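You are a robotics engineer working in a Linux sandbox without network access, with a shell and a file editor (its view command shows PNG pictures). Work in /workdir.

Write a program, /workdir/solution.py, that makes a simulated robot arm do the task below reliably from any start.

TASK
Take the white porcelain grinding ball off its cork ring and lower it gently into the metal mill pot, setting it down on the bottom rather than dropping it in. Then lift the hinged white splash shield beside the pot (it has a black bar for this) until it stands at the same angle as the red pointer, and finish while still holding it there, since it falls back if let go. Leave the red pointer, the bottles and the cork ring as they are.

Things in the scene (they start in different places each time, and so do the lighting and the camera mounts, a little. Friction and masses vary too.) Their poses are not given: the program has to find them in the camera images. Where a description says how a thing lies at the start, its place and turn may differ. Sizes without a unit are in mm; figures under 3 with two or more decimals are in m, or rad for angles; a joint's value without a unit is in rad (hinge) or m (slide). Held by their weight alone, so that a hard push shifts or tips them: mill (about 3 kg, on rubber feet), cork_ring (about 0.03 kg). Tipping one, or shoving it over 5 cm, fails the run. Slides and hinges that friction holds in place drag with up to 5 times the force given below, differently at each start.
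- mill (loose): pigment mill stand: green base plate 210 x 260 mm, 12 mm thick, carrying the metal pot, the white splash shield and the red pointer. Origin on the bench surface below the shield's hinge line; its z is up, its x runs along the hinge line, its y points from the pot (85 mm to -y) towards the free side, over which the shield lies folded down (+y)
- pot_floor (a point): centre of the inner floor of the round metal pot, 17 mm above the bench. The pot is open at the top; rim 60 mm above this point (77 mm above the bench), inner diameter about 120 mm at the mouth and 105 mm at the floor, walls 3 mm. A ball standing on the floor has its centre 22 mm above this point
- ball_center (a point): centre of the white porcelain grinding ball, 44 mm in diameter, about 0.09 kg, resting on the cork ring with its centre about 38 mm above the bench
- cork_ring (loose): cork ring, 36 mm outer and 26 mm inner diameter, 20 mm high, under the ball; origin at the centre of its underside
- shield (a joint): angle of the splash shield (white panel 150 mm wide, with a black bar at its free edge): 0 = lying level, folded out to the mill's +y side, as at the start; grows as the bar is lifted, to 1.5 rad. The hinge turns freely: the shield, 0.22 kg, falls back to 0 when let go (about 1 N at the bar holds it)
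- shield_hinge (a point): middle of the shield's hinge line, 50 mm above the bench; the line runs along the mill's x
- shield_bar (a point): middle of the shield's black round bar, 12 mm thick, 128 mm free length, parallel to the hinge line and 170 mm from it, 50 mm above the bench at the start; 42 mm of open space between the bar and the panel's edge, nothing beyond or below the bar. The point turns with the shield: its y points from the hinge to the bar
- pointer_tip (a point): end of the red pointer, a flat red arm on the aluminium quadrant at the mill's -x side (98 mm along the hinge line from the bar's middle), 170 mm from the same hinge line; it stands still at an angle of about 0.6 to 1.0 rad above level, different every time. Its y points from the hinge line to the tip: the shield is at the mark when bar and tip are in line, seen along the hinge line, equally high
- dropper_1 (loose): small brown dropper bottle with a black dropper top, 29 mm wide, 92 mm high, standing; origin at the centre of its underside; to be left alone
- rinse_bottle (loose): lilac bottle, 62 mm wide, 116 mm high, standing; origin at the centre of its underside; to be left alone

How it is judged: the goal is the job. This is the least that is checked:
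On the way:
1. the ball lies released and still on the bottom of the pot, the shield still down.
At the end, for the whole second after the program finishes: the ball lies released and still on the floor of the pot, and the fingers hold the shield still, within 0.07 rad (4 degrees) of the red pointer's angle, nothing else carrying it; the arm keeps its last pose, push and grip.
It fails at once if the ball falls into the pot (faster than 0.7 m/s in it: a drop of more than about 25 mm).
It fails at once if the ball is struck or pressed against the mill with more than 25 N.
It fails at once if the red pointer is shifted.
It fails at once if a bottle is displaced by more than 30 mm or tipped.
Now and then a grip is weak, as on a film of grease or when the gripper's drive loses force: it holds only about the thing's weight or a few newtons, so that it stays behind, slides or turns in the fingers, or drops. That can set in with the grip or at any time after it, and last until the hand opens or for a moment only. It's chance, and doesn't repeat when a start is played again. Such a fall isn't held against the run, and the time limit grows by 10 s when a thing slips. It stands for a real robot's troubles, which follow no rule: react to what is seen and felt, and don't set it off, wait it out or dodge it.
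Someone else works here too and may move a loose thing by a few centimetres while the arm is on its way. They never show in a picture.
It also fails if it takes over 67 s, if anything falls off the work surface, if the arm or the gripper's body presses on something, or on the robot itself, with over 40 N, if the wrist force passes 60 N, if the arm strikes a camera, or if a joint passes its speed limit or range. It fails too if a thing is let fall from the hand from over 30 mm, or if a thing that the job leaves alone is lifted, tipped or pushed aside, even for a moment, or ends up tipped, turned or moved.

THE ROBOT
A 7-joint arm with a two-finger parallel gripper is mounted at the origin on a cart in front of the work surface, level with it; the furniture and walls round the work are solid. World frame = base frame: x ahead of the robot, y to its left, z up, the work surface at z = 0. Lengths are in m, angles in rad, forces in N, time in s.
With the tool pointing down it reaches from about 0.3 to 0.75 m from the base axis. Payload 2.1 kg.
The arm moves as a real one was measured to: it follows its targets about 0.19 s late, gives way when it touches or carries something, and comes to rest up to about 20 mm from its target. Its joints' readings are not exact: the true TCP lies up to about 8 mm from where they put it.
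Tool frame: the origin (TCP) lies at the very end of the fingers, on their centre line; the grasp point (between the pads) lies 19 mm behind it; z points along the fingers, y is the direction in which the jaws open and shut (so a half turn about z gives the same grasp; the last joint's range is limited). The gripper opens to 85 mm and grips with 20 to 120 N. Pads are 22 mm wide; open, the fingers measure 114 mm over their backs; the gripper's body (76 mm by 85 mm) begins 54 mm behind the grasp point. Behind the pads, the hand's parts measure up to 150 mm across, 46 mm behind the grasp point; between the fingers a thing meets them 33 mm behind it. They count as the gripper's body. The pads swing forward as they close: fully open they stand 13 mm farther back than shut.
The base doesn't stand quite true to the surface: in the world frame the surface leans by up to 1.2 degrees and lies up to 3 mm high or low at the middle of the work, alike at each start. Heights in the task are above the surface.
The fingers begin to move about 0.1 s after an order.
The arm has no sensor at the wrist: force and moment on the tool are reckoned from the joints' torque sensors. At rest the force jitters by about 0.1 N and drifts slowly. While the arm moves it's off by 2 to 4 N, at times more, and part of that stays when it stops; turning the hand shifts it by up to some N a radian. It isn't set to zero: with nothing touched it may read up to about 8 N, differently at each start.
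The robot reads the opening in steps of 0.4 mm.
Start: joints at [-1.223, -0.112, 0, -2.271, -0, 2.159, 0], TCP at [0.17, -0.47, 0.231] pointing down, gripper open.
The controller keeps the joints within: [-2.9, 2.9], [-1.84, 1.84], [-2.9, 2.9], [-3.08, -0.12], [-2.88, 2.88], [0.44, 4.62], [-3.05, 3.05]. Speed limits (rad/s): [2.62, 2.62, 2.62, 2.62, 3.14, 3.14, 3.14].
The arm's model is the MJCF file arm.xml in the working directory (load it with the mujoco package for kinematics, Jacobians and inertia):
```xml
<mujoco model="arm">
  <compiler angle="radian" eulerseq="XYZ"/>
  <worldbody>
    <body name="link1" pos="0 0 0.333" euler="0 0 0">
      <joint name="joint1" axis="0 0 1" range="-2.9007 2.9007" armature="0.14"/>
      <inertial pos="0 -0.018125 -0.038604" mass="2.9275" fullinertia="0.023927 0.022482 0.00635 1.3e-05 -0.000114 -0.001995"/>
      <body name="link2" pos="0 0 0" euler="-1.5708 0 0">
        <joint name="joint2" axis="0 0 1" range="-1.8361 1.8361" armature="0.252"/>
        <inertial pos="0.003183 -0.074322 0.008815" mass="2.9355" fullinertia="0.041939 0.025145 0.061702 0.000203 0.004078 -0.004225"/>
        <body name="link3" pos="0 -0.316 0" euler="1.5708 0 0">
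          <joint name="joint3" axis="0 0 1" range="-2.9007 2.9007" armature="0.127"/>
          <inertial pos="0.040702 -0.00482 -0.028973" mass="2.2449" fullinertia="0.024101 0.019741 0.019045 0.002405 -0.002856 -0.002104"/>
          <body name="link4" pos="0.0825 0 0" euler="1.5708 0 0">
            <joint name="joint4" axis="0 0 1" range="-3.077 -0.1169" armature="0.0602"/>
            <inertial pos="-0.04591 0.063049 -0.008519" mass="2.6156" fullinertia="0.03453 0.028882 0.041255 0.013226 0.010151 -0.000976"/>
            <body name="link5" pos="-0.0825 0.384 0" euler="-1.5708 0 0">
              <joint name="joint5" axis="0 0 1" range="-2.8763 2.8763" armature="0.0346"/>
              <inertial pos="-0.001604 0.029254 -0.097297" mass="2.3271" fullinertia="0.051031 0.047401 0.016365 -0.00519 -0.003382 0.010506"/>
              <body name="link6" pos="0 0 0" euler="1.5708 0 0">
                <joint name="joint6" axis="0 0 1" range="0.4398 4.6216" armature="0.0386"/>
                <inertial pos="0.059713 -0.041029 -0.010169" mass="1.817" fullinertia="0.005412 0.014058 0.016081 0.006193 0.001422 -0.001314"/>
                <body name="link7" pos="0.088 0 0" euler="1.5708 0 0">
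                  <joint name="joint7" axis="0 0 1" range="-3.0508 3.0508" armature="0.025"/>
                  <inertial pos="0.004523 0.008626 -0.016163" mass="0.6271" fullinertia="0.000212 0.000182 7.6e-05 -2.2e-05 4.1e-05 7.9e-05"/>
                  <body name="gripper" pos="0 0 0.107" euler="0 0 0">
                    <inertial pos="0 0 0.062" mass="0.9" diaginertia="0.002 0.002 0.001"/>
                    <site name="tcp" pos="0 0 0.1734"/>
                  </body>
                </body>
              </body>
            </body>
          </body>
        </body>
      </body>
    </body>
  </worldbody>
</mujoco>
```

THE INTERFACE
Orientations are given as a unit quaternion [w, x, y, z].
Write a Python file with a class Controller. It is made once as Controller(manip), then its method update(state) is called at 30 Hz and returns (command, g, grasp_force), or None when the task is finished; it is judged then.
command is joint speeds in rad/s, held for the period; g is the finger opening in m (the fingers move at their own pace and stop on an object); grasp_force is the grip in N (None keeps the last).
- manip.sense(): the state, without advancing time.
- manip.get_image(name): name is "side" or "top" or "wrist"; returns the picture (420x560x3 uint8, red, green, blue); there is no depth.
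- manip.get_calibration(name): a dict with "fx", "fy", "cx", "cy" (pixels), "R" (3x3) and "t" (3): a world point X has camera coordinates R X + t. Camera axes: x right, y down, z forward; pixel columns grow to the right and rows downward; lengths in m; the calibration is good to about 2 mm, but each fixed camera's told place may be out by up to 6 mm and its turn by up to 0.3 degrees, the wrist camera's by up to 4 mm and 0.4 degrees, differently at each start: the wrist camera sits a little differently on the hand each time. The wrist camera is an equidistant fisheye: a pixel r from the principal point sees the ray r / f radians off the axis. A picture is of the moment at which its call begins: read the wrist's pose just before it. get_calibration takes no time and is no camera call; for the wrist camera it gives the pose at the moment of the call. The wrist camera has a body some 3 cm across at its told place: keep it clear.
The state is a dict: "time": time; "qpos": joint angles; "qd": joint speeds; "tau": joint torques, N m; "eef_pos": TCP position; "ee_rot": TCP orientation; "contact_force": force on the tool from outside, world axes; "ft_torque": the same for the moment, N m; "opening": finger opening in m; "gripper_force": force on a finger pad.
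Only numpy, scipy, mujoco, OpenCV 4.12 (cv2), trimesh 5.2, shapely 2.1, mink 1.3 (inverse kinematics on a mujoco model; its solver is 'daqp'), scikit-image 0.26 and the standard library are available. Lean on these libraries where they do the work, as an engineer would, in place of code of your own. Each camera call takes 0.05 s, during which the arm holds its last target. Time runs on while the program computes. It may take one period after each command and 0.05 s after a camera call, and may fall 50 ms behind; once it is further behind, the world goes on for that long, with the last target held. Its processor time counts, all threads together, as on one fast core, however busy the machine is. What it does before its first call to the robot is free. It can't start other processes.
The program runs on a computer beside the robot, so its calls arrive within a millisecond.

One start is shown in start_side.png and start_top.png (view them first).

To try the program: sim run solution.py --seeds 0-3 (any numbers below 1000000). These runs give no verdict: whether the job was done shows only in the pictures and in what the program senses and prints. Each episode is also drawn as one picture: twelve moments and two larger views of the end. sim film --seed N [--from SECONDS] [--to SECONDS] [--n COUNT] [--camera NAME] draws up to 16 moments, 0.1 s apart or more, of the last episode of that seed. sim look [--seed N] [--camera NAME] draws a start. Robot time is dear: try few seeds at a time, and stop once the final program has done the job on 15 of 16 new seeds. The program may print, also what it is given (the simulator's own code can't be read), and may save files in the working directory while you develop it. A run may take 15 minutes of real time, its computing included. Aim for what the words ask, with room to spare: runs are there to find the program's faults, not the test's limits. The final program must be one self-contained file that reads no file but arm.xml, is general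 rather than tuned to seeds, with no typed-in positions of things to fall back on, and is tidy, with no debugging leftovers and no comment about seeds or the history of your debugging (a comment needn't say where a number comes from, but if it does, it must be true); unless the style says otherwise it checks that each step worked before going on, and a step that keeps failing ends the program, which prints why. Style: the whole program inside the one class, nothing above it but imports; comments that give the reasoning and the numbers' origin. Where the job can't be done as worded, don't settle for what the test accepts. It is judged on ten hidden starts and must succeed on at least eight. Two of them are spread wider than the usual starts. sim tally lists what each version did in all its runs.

```bash
cd /workdir; ls -la; sim --help; nproc
```

View /workdir/start_side.png

View /workdir/start_top.png

```text
total 644
drwxr-xr-x  3 agent agent   4096 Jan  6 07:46 .
drwxr-xr-x 23 root  root    4096 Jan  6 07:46 ..
-rw-r--r--  1 agent agent   2518 Jan  1  1970 arm.xml
drwxr-xr-x  2 agent agent   4096 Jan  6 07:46 pics
-rw-r--r--  1 agent agent 357102 Jan  1  1970 start_side.png
-rw-r--r--  1 agent agent 280660 Jan  1  1970 start_top.png
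usage: sim [-h] {run,look,film,tally} ...

positional arguments:
  {run,look,film,tally}

options:
  -h, --help            show this help message and exit
4
```

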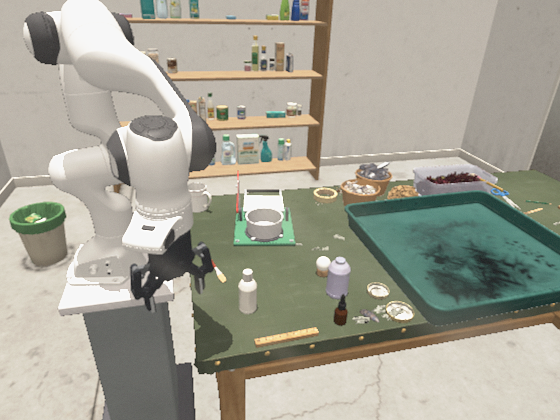

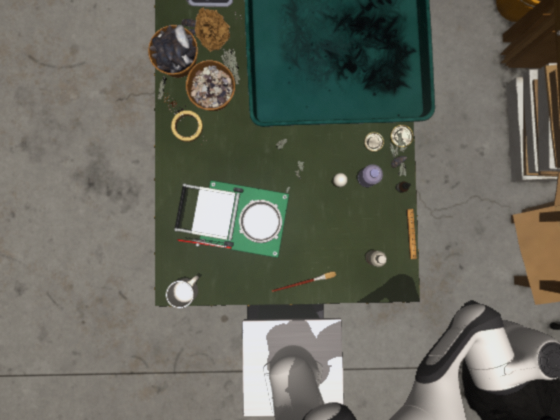

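```bash
cd /workdir; for c in run look film tally; do sim $c --help; done; ls pics; for s in 1 2 3 4 5 6; do sim look --seed $s; done; ls pics; python -c "import matplotlib; print(matplotlib.__version__)"; python --version
```

```text
usage: sim run [-h] [--seeds SEEDS] [--film] program

positional arguments:
  program

options:
  -h, --help     show this help message and exit
  --seeds SEEDS
  --film
usage: sim look [-h] [--seed SEED] [--camera CAMERA]

options:
  -h, --help       show this help message and exit
  --seed SEED
  --camera CAMERA
usage: sim film [-h] [--seed SEED] [--from START] [--to STOP] [--n N]
                [--camera CAMERA]

options:
  -h, --help       show this help message and exit
  --seed SEED
  --from START
  --to STOP
  --n N
  --camera CAMERA
usage: sim tally [-h] [program]

positional arguments:
  program

options:
  -h, --help  show this help message and exit
picture: /workdir/pics/look_1.png
picture: /workdir/pics/look_2.png
picture: /workdir/pics/look_3.png
picture: /workdir/pics/look_4.png
picture: /workdir/pics/look_5.png
picture: /workdir/pics/look_6.png
look_1.png
look_2.png
look_3.png
look_4.png
look_5.png
look_6.png
Python 3.13.15
Traceback (most recent call last):
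  File "<string>", line 1, in <module>
    import matplotlib; print(matplotlib.__version__)
    ^^^^^^^^^^^^^^^^^
ModuleNotFoundError: No module named 'matplotlib'
```

View /workdir/pics/look_1.png

View /workdir/pics/look_2.png

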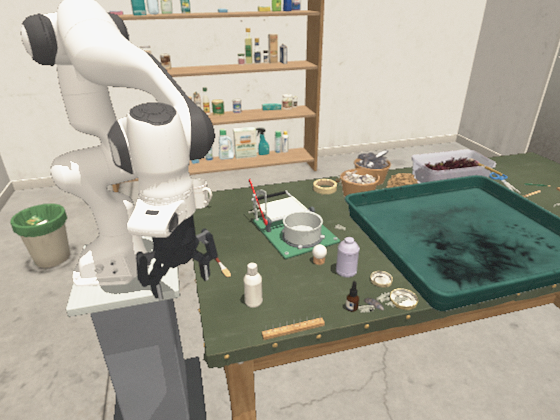

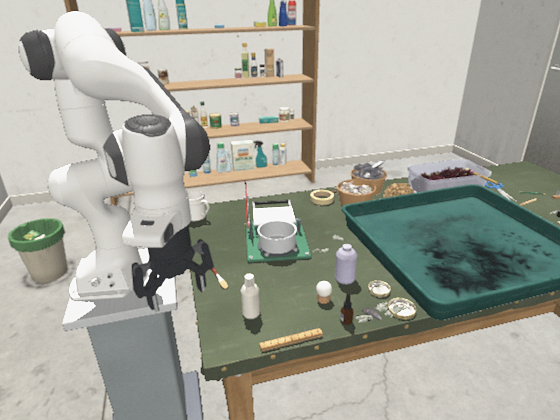

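```bash
cd /workdir; mkdir -p dev; for s in $(seq 1 20); do sim look --seed $s --camera top >/dev/null; ls -t pics | head -1; cp pics/$(ls -t pics | head -1) dev/top_$s.png; done; python -c "
import cv2,numpy as np
ims=[cv2.imread(f'dev/top_{s}.png') for s in range(1,21)]
print(ims[0].shape)
ims=[i[90:330,130:450] for i in ims]
cv2.imwrite('dev/m.png',np.vstack([np.hstack(ims[i*5:i*5+5]) for i in range(4)]))"; sim look --seed 1 --camera wrist
```

View /workdir/dev/m.png

```text
look_7.png
look_8.png
look_9.png
look_10.png
look_11.png
look_12.png
look_13.png
look_14.png
look_15.png
look_16.png
look_17.png
look_18.png
look_19.png
look_20.png
look_21.png
look_22.png
look_23.png
look_24.png
look_25.png
look_26.png
(420, 560, 3)
picture: /workdir/pics/look_27.png
```

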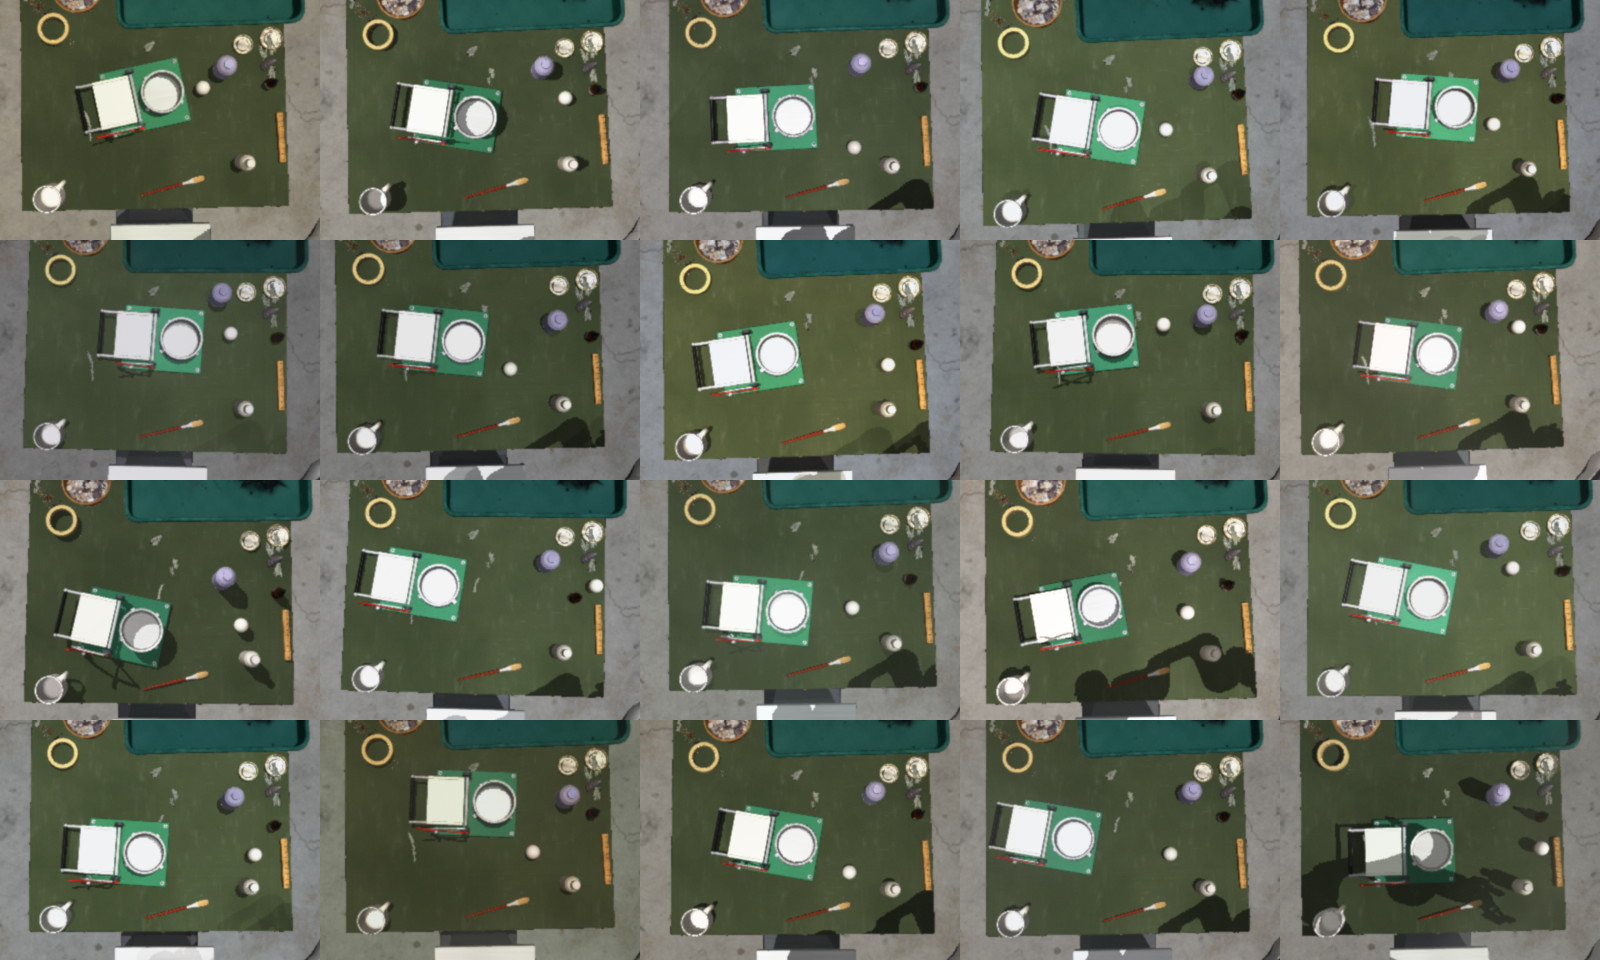

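```bash
cd /workdir; cat > dev/probe.py <<'E'
import numpy as np, mujoco, pickle, cv2, time
from scipy.spatial.transform import Rotation as Rot
class Controller:
    def __init__(s, manip):
        s.m=manip; s.model=mujoco.MjModel.from_xml_path('arm.xml'); s.d=mujoco.MjData(s.model)
        s.log=[]; s.shots=[]; s.gen=s.run(); s.g=0.085; s.qt=None
    def fk(s,q):
        s.d.qpos[:]=q; mujoco.mj_kinematics(s.model,s.d); mujoco.mj_comPos(s.model,s.d)
        return s.d.site_xpos[0].copy(), s.d.site_xmat[0].reshape(3,3).copy()
    def ik(s,p,R,q):
        q=q.copy()
        for i in range(50):
            pp,RR=s.fk(q); e=np.r_[p-pp,Rot.from_matrix(R@RR.T).as_rotvec()]
            J=np.zeros((6,7)); mujoco.mj_jacSite(s.model,s.d,J[:3],J[3:],0)
            Ji=J.T@np.linalg.inv(J@J.T+1e-4*np.eye(6))
            n=np.zeros(7); n[2]=-0.2*q[2]
            dq=Ji@e+(np.eye(7)-Ji@J)@n; q+=dq*min(1,0.3/np.abs(dq).max())
        return q
    def shot(s,n):
        st=s.m.sense(); c=s.m.get_calibration(n); im=s.m.get_image(n); s.shots.append((n,st,c,im))
    def go(s,p,yaw,T):
        R=Rot.from_euler('z',yaw).as_matrix()@np.diag([1,-1,-1.])
        q1=s.ik(np.array(p),R,s.qt); q0=s.qt.copy(); n=int(T*30)
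        for i in range(1,n+1):
            u=i/n; yield q0+(q1-q0)*(10*u**3-15*u**4+6*u**5)
        for i in range(30): yield q1
    def run(s):
        for n in ('top','side','wrist'): s.shot(n)
        print(s.st); print([x[2] for x in s.shots])
        for p,y,T in (((0.3,-0.3,0.3),0,2),((0.42,-0.2,0.2),0,1.5),((0.42,0.0,0.25),0,1.5),((0.42,0.15,0.25),0,1.5),((0.42,0.15,0.25),np.pi/2,2),((0.42,0.15,0.25),-np.pi/2,3)):
            yield from s.go(p,y,T)
            for n in ('top','side','wrist'): s.shot(n)
        s.g=0.0
        for i in range(40): yield s.qt
        s.shot('wrist')
        pickle.dump((s.log,s.shots),open('dev/probe_%d.pkl'%(time.time()*1000),'wb'))
    def update(s,st):
        s.st=st
        if s.qt is None: s.qt=np.array(st['qpos'])
        s.log.append((st,s.qt.copy()))
        try: q=next(s.gen)
        except StopIteration: return None
        v=(q-s.qt)*30; s.qt=q.copy()
        return v,s.g,40
E
sim run dev/probe.py --seeds 1; ls dev/*.pkl
```

```text
seed 1: ran (21.23 s)
  peaks (forces smoothed over 0.04 s; joint_speed as a share of its limit): {'wrist_N': 0.95, 'joint_speed': 0.62}
  printed:
    {'time': 0.0, 'qpos': array([-1.22299910e+00, -1.04907557e-01,  5.58060740e-06, -2.27007520e+00,
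            8.00207148e-07,  2.15927545e+00, -1.71860955e-06]), 'qd': array([-0.00053698, -0.0001074 ,  0.00065143,  0.00061048,  0.00042268,
            0.00032334,  0.00023882]), 'tau': array([  0.56101814, -27.75562264,   0.5203658 ,  23.19436349,
             0.76395329,   2.33331009,  -0.04111287]), 'eef_pos': array([ 0.17029592, -0.46972911,  0.22830399]), 'ee_rot': array([-0.00169137,  0.81878646, -0.57409063, -0.00241221]), 'contact_force': array([-0.30292707, -3.42889915, -0.86078402]), 'ft_torque': array([-0.0182254 ,  0.00733594, -0.04292365]), 'gripper_force': 0.0, 'opening': 0.085562}
    [{'fx': 449.03795097208837, 'fy': 449.03795097208837, 'cx': 274.45786554770314, 'cy': 208.54436496627105, 'R': array([[-0.01930722, -0.99973391, -0.01262329],
           [-0.99896532,  0.01980928, -0.0409376 ],
           [ 0.04117676,  0.01181984, -0.99908196]]), 't': array([0.05972661, 0.48195579, 1.42253458])}, {'fx': 395.79883638446427, 'fy': 395.79883638446427, 'cx': 276.0065388704588, 'cy': 204.8812477697334, 'R': array([[ 0.96590803, -0.25844828, -0.01503897],
           [-0.13394086, -0.44918067, -0.88334397],
           [ 0.22154351,  0.85524337, -0.468484  ]]), 't': array([-0.46744185,  0.18444945,  1.23120889])}, {'fx': 361.6842736659001, 'fy': 361.6842736659001, 'cx': 283.9398496252684, 'cy': 205.38458725414483, 'R': array([[ 9.40383404e-01,  3.40115904e-01,  4.74507343e-04],
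           [ 3.27544777e-01, -9.05999647e-01,  2.68102702e-01],
           [ 9.16158964e-02, -2.51963909e-01, -9.63390220e-01]]), 't': array([ 0.00803545, -0.5151184 ,  0.2435214 ])}]
seed 1 drawn, picture: /workdir/pics/film_1_1.png
1 run
dev/probe_1799221801168.pkl
```

```bash
cd /workdir; cat > dev/v.py <<'E'
import pickle,sys,cv2,numpy as np,glob
from scipy.spatial.transform import Rotation as Rot
np.set_printoptions(precision=4,suppress=True,linewidth=160)
log,shots=pickle.load(open(glob.glob('dev/probe_*.pkl')[0],'rb'))
w=[s for s in shots if s[0]=='wrist']
for n,st,c,im in w:
    R=Rot.from_quat(st['ee_rot'],scalar_first=True).as_matrix()
    print(st['time'],st['eef_pos'],R.T@(-c['R'].T@c['t']-st['eef_pos']),st['contact_force'],st['qpos'])
print((c['R']@R).T)
for n,st,c,im in shots[:2]: print(-c['R'].T@c['t'])
ims=[s[3][...,::-1] for s in w]+[shots[-3][3][...,::-1]]
cv2.imwrite('dev/m.png',np.vstack([np.hstack(ims[i*3:i*3+3]) for i in range(3)]))
for st,qt in log[::6]: print(round(st['time'],2),(st['qpos']-qt),st['contact_force'],st['opening'])
E
python dev/v.py
```

View /workdir/dev/m.png

View /workdir/pics/film_1_1.png

```text
0.1 [ 0.1703 -0.4697  0.2283] [-0.0695  0.0085 -0.144 ] [-0.0537 -3.5087 -0.8312] [-1.223  -0.1049  0.     -2.2701  0.      2.1593 -0.    ]
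3.25 [ 0.3056 -0.3064  0.2973] [-0.0695  0.0085 -0.144 ] [ 0.8603  2.643  -2.5425] [-0.7909 -0.3834  0.0047 -2.3704  0.      1.9939 -0.7706]
5.9 [ 0.4186 -0.2007  0.1997] [-0.0695  0.0085 -0.144 ] [1.8178 1.853  1.4534] [-0.4516 -0.1637  0.0047 -2.413  -0.      2.2337 -0.4653]
8.55 [ 0.4285 -0.0018  0.247 ] [-0.0695  0.0085 -0.144 ] [1.5046 1.9707 0.5185] [-0.0091 -0.3532  0.0056 -2.4766 -0.      2.1315 -0.0219]
11.2 [0.4182 0.1471 0.247 ] [-0.0695  0.0085 -0.144 ] [ 3.7451  1.0262 -0.4297] [ 0.3331 -0.3045  0.0056 -2.4305 -0.      2.1315  0.3208]
14.35 [0.4178 0.1482 0.2469] [-0.0695  0.0085 -0.144 ] [-2.4132  4.7576  0.1782] [ 0.336  -0.3044  0.0056 -2.4305  0.      2.1315 -1.2127]
18.5 [0.4179 0.148  0.2469] [-0.0695  0.0085 -0.144 ] [-0.7003 -2.4013 -0.8972] [ 0.336  -0.3042  0.005  -2.4304  0.      2.1315  1.892 ]
19.8833 [0.4179 0.148  0.2469] [-0.0695  0.0085 -0.144 ] [-0.3871 -2.7397 -1.1072] [ 0.336  -0.3041  0.005  -2.4304  0.      2.1315  1.892 ]
[[ 0.0008  0.9618  0.2738]
 [-1.      0.0009 -0.0003]
 [-0.0005 -0.2738  0.9618]]
[0.424  0.0333 1.4417]
[ 0.2034 -1.0909  0.7327]
0.0 [0. 0. 0. 0. 0. 0. 0.] [-0.3029 -3.4289 -0.8608] 0.085562
0.35 [-0.0037  0.0026 -0.      0.001  -0.      0.0016  0.0067] [-0.2777 -3.1881 -0.6947] 0.08484599999999999
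0.55 [-0.0219  0.0175 -0.0002  0.0065 -0.0001  0.0106  0.0423] [-0.88   -4.1513 -0.636 ] 0.08484599999999999
0.75 [-0.0437  0.0479 -0.0004  0.0183 -0.0002  0.0299  0.0843] [-1.7754 -2.0179 -2.8839] 0.08484599999999999
0.95 [-0.0611  0.078  -0.0005  0.0355 -0.0003  0.0457  0.1219] [-0.6726 -0.3029 -1.1775] 0.08484599999999999
1.15 [-0.0699  0.0921 -0.0001  0.048  -0.0005  0.0458  0.1463] [ 1.3816 -1.2141 -2.1504] 0.08484599999999999
1.35 [-0.0685  0.0909  0.0012  0.0493 -0.0007  0.043   0.151 ] [ 1.367  -1.6559 -1.0185] 0.08484599999999999
1.55 [-0.0572  0.0796  0.0022  0.0439 -0.0009  0.0376  0.1345] [ 3.1449  1.4708 -0.968 ] 0.08484599999999999
1.75 [-0.0387  0.0616  0.0024  0.0347 -0.001   0.0302  0.101 ] [ 1.2441  0.5484 -1.0385] 0.08484599999999999
1.95 [-0.0184  0.0413  0.0023  0.024  -0.0011  0.0228  0.0607] [2.5694 2.0472 0.0744] 0.08484599999999999
2.15 [-0.0045  0.0264  0.0023  0.0155 -0.0011  0.0184  0.0289] [ 0.9613  1.5238 -2.0307] 0.08484599999999999
2.35 [-0.0028  0.0231  0.0023  0.0125 -0.0011  0.0181  0.0178] [ 1.2785  1.8403 -2.5052] 0.08484599999999999
2.55 [-0.0028  0.0231  0.0023  0.0119 -0.0011  0.0181  0.016 ] [ 0.798   2.4746 -2.3766] 0.08484599999999999
2.75 [-0.0028  0.0231  0.0023  0.0119 -0.0011  0.0181  0.0157] [ 0.9173  2.4921 -2.5815] 0.08484599999999999
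2.95 [-0.0028  0.0231  0.0023  0.0119 -0.0011  0.0181  0.0157] [ 0.7042  2.6114 -2.6569] 0.08484599999999999
3.15 [-0.0028  0.0231  0.0023  0.0119 -0.0011  0.0181  0.0157] [ 0.7099  2.5946 -2.449 ] 0.08484599999999999
3.5 [-0.0093  0.0186  0.0023  0.0127 -0.001   0.0128  0.0091] [ 0.7207  2.8353 -2.6527] 0.08484599999999999
3.7 [-0.0378 -0.0055  0.0024  0.0146 -0.001  -0.0157 -0.026 ] [ 0.7047  2.0567 -3.4143] 0.08484599999999999
3.9 [-0.0696 -0.0436  0.0025  0.0151 -0.0008 -0.0637 -0.0768] [0.1231 1.8295 1.0534] 0.08484599999999999
4.1 [-0.0818 -0.0628  0.0027  0.0129 -0.0007 -0.0782 -0.0926] [ 1.6852  2.583  -2.501 ] 0.08484599999999999
4.3 [-0.0727 -0.0547  0.0029  0.0117 -0.0005 -0.0708 -0.0847] [ 0.9232  2.4863 -0.5246] 0.08484599999999999
4.5 [-0.0476 -0.0307  0.003   0.0119 -0.0004 -0.0519 -0.061 ] [ 3.2695  0.5815 -0.7271] 0.08484599999999999
4.7 [-0.0184 -0.0044  0.003   0.0122 -0.0004 -0.0303 -0.0331] [ 1.0096  2.5617 -1.4199] 0.08484599999999999
4.9 [-0.0055  0.0084  0.003   0.0123 -0.0004 -0.0199 -0.0206] [2.3197 2.1206 0.8937] 0.08484599999999999
5.1 [-0.0054  0.0086  0.003   0.0123 -0.0004 -0.0194 -0.0206] [2.1117 1.7683 0.6174] 0.08484599999999999
5.3 [-0.0055  0.0086  0.003   0.0123 -0.0004 -0.0193 -0.0206] [2.1098 1.7445 1.0807] 0.08484599999999999
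5.5 [-0.0055  0.0086  0.003   0.0123 -0.0004 -0.0193 -0.0206] [2.0073 1.7187 1.3276] 0.08484599999999999
5.7 [-0.0054  0.0086  0.003   0.0123 -0.0004 -0.0193 -0.0206] [1.9228 1.8456 1.291 ] 0.08484599999999999
6.05 [-0.0066  0.0091  0.003   0.0124 -0.0004 -0.0189 -0.0218] [1.7223 2.0253 1.3574] 0.08484599999999999
6.25 [-0.0302  0.0205  0.0029  0.0159 -0.0004 -0.0111 -0.0443] [0.9659 1.8203 1.4217] 0.08484599999999999
6.45 [-0.0719  0.0508  0.0026  0.0255 -0.0006  0.0105 -0.0836] [ 1.2663  1.6791 -0.5699] 0.08484599999999999
6.65 [-0.0981  0.0828  0.0022  0.0383 -0.0009  0.0418 -0.1092] [ 2.5526  2.8167 -0.2609] 0.08484599999999999
6.85 [-0.098   0.0933  0.0017  0.0444 -0.0012  0.049  -0.1104] [ 1.7746  3.0758 -1.7003] 0.08484599999999999
7.05 [-0.0744  0.0801  0.0018  0.0408 -0.0014  0.0409 -0.0882] [ 3.4434  1.3016 -2.3313] 0.08484599999999999
7.25 [-0.0379  0.054   0.002   0.0295 -0.0015  0.0294 -0.0528] [ 0.0209  2.7008 -1.2515] 0.08484599999999999
7.45 [-0.009   0.0306  0.002   0.0177 -0.0015  0.0212 -0.0245] [-0.2065  2.6977 -1.1114] 0.08484599999999999
7.65 [-0.0053  0.0242  0.002   0.0127 -0.0015  0.0204 -0.0207] [ 0.9407  1.6935 -0.6415] 0.08484599999999999
7.85 [-0.0053  0.0242  0.002   0.0119 -0.0015  0.0204 -0.0207] [1.298 2.111 0.088] 0.08484599999999999
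8.05 [-0.0053  0.0242  0.002   0.0119 -0.0015  0.0204 -0.0207] [1.5128 1.94   0.2292] 0.08484599999999999
8.25 [-0.0053  0.0242  0.002   0.0118 -0.0015  0.0204 -0.0207] [1.5482 1.8438 0.1735] 0.08484599999999999
8.45 [-0.0053  0.0242  0.002   0.0119 -0.0015  0.0204 -0.0207] [1.5166 1.9902 0.2023] 0.08484599999999999
8.8 [-0.0119  0.0226  0.002   0.0104 -0.0015  0.0203 -0.0273] [1.2209 1.9272 0.2198] 0.08484599999999999
9.0 [-0.0421  0.0142  0.0021  0.0026 -0.0014  0.0197 -0.0553] [ 1.2102  1.5432 -0.4236] 0.08484599999999999
9.2 [-0.0712 -0.0019  0.0024 -0.0124 -0.0013  0.0186 -0.0826] [2.2778 1.2962 0.4665] 0.08484599999999999
9.4 [-0.0823 -0.0218  0.0026 -0.0307 -0.0011  0.0171 -0.0935] [ 0.7671  2.0383 -2.0813] 0.08484599999999999
9.6 [-0.0737 -0.0321  0.0029 -0.0384 -0.001   0.0158 -0.0855] [ 2.1165  2.8304 -0.4837] 0.08484599999999999
9.8 [-0.0491 -0.027   0.0031 -0.0333 -0.0009  0.0149 -0.0619] [-0.8585  1.4156 -0.4365] 0.08484599999999999
10.0 [-0.0202 -0.0164  0.0032 -0.0246 -0.0008  0.0146 -0.0342] [ 1.411   1.8614 -2.3373] 0.08484599999999999
10.2 [-0.0074 -0.0099  0.0032 -0.0193 -0.0008  0.0146 -0.0216] [ 3.4199  1.3572 -0.2532] 0.08484599999999999
10.4 [-0.0073 -0.0092  0.0032 -0.0184 -0.0008  0.0146 -0.0216] [ 3.1835  1.0394 -0.354 ] 0.08484599999999999
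10.6 [-0.0073 -0.0092  0.0032 -0.0183 -0.0008  0.0146 -0.0216] [ 3.4384  1.003  -0.3985] 0.08484599999999999
10.8 [-0.0073 -0.0092  0.0031 -0.0183 -0.0008  0.0146 -0.0216] [ 3.3699  0.8189 -0.318 ] 0.08484599999999999
11.0 [-0.0073 -0.0092  0.0032 -0.0183 -0.0008  0.0146 -0.0216] [ 3.5791  0.8647 -0.4215] 0.08484599999999999
11.35 [-0.0073 -0.0092  0.0032 -0.0183 -0.0008  0.0146 -0.0198] [ 3.7543  0.9336 -0.6245] 0.08484599999999999
11.55 [-0.0075 -0.0092  0.0033 -0.0183 -0.0008  0.0146  0.0202] [ 3.861   1.0838 -0.3976] 0.08484599999999999
11.75 [-0.007  -0.0092  0.0037 -0.0183 -0.0006  0.0146  0.1126] [ 2.827   2.1159 -2.0062] 0.08484599999999999
11.95 [-0.0076 -0.0092  0.0044 -0.0183 -0.0004  0.0146  0.1925] [ 2.0456  1.2936 -1.1193] 0.08484599999999999
12.15 [-0.0085 -0.0092  0.0053 -0.0183 -0.0001  0.0146  0.2504] [ 1.662   2.3898 -0.9652] 0.08484599999999999
12.35 [-0.0095 -0.0092  0.0062 -0.0183  0.0002  0.0146  0.2737] [ 0.0504  2.346  -0.9961] 0.08484599999999999
12.55 [-0.0104 -0.0092  0.0071 -0.0183  0.0005  0.0146  0.2566] [-0.2025  3.8459 -0.1692] 0.08484599999999999
12.75 [-0.0112 -0.0092  0.0078 -0.0183  0.0008  0.0146  0.2034] [-3.8182  4.5286 -0.5038] 0.08484599999999999
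12.95 [-0.0116 -0.0092  0.0082 -0.0183  0.0009  0.0146  0.1286] [-2.364   4.4312 -0.9042] 0.08484599999999999
13.15 [-0.0116 -0.0092  0.0083 -0.0183  0.0009  0.0146  0.0567] [-3.3693  3.3216 -0.3098] 0.08484599999999999
13.35 [-0.0107 -0.0091  0.0083 -0.0183  0.0009  0.0146  0.0209] [-2.6911  4.685   0.2695] 0.08484599999999999
13.55 [-0.01   -0.0091  0.0083 -0.0183  0.0009  0.0146  0.0153] [-2.3011  4.8646  0.3707] 0.08484599999999999
13.75 [-0.0099 -0.0091  0.0083 -0.0183  0.0009  0.0146  0.0145] [-2.5199  4.7715  0.3585] 0.08484599999999999
13.95 [-0.0099 -0.0091  0.0083 -0.0183  0.0009  0.0146  0.0143] [-2.4902  4.768   0.1706] 0.08484599999999999
14.15 [-0.0099 -0.0091  0.0083 -0.0183  0.0009  0.0146  0.0143] [-2.3902  4.8044  0.1004] 0.08484599999999999
14.5 [-0.0099 -0.0091  0.0083 -0.0183  0.0009  0.0146  0.0132] [-2.5904  4.9837  0.0118] 0.08484599999999999
14.7 [-0.0098 -0.0091  0.0082 -0.0183  0.0009  0.0146 -0.0125] [-2.2587  4.936   0.1272] 0.08484599999999999
14.9 [-0.0095 -0.0091  0.0075 -0.0183  0.0008  0.0146 -0.0864] [-3.2635  5.9757 -0.4179] 0.08484599999999999
15.1 [-0.0089 -0.0091  0.0067 -0.0183  0.0006  0.0146 -0.1596] [-3.6232  1.9999  0.5119] 0.08484599999999999
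15.3 [-0.008  -0.0091  0.0059 -0.0183  0.0003  0.0146 -0.2307] [-2.8065  4.8835 -1.9712] 0.08484599999999999
15.5 [-0.0068 -0.0091  0.0047 -0.0183 -0.0001  0.0146 -0.2937] [ 0.2298  3.2165 -1.6158] 0.08484599999999999
15.7 [-0.0054 -0.0091  0.0034 -0.0183 -0.0005  0.0146 -0.341 ] [-1.4742  3.4626 -0.5781] 0.08484599999999999
15.9 [-0.004  -0.0091  0.002  -0.0183 -0.001   0.0146 -0.3671] [-0.2529  3.9291 -3.1898] 0.08484599999999999
16.1 [-0.0025 -0.0091  0.0006 -0.0183 -0.0015  0.0146 -0.369 ] [2.0659 0.3771 0.1339] 0.08484599999999999
16.3 [-0.0011 -0.0091 -0.0007 -0.0182 -0.0019  0.0146 -0.3465] [ 1.7014  1.0789 -1.2229] 0.08484599999999999
16.5 [ 0.     -0.0091 -0.0018 -0.0182 -0.0023  0.0146 -0.3021] [ 1.2577 -0.6398 -1.3903] 0.08484599999999999
16.7 [ 0.001  -0.0091 -0.0027 -0.0182 -0.0026  0.0146 -0.241 ] [-0.5841 -3.0489 -0.3084] 0.08484599999999999
16.9 [ 0.0016 -0.0091 -0.0032 -0.0182 -0.0028  0.0146 -0.1709] [ 0.4011 -2.5243 -1.6293] 0.08484599999999999
17.1 [ 0.0019 -0.0091 -0.0036 -0.0182 -0.0029  0.0146 -0.1023] [-0.7042 -2.3865 -1.0142] 0.08484599999999999
17.3 [ 0.002  -0.0091 -0.0036 -0.0182 -0.0029  0.0146 -0.0485] [-1.1614 -2.7527 -0.4222] 0.08484599999999999
17.5 [ 0.002  -0.009  -0.0036 -0.0182 -0.0029  0.0146 -0.0241] [-0.1703 -2.8382 -1.2976] 0.08484599999999999
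17.7 [ 0.002  -0.0089 -0.0036 -0.0182 -0.0029  0.0146 -0.0201] [-0.482  -2.4636 -1.2721] 0.08484599999999999
17.9 [ 0.002  -0.009  -0.0036 -0.0182 -0.0029  0.0146 -0.0195] [-0.4821 -2.2456 -1.2454] 0.08484599999999999
18.1 [ 0.002  -0.009  -0.0036 -0.0182 -0.0029  0.0146 -0.0195] [-0.3988 -2.2533 -1.0197] 0.08484599999999999
18.3 [ 0.002  -0.009  -0.0036 -0.0182 -0.0029  0.0146 -0.0195] [-0.5455 -2.3001 -1.0461] 0.08484599999999999
18.65 [ 0.002  -0.0089 -0.0036 -0.0182 -0.0029  0.0146 -0.0194] [-0.6296 -2.2573 -1.0017] 0.08484599999999999
18.85 [ 0.002  -0.0089 -0.0036 -0.0182 -0.0029  0.0146 -0.0194] [-0.2888 -2.4224 -0.9369] 0.05871199999999999
19.05 [ 0.002  -0.0089 -0.0036 -0.0183 -0.0029  0.0146 -0.0195] [-0.3583 -2.3688 -1.1007] 0.027565999999999997
19.25 [ 0.002  -0.0089 -0.0036 -0.0182 -0.0029  0.0146 -0.0194] [-0.4565 -2.8099 -0.7368] 0.0
19.45 [ 0.002  -0.0089 -0.0036 -0.0182 -0.0029  0.0146 -0.0194] [-0.3969 -2.9348 -0.9355] 0.0
19.65 [ 0.002  -0.0089 -0.0036 -0.0182 -0.0029  0.0146 -0.0194] [-0.272  -2.7035 -1.1274] 0.0
19.85 [ 0.002  -0.0089 -0.0037 -0.0182 -0.0029  0.0146 -0.0195] [-0.5046 -2.7717 -1.004 ] 0.0
```

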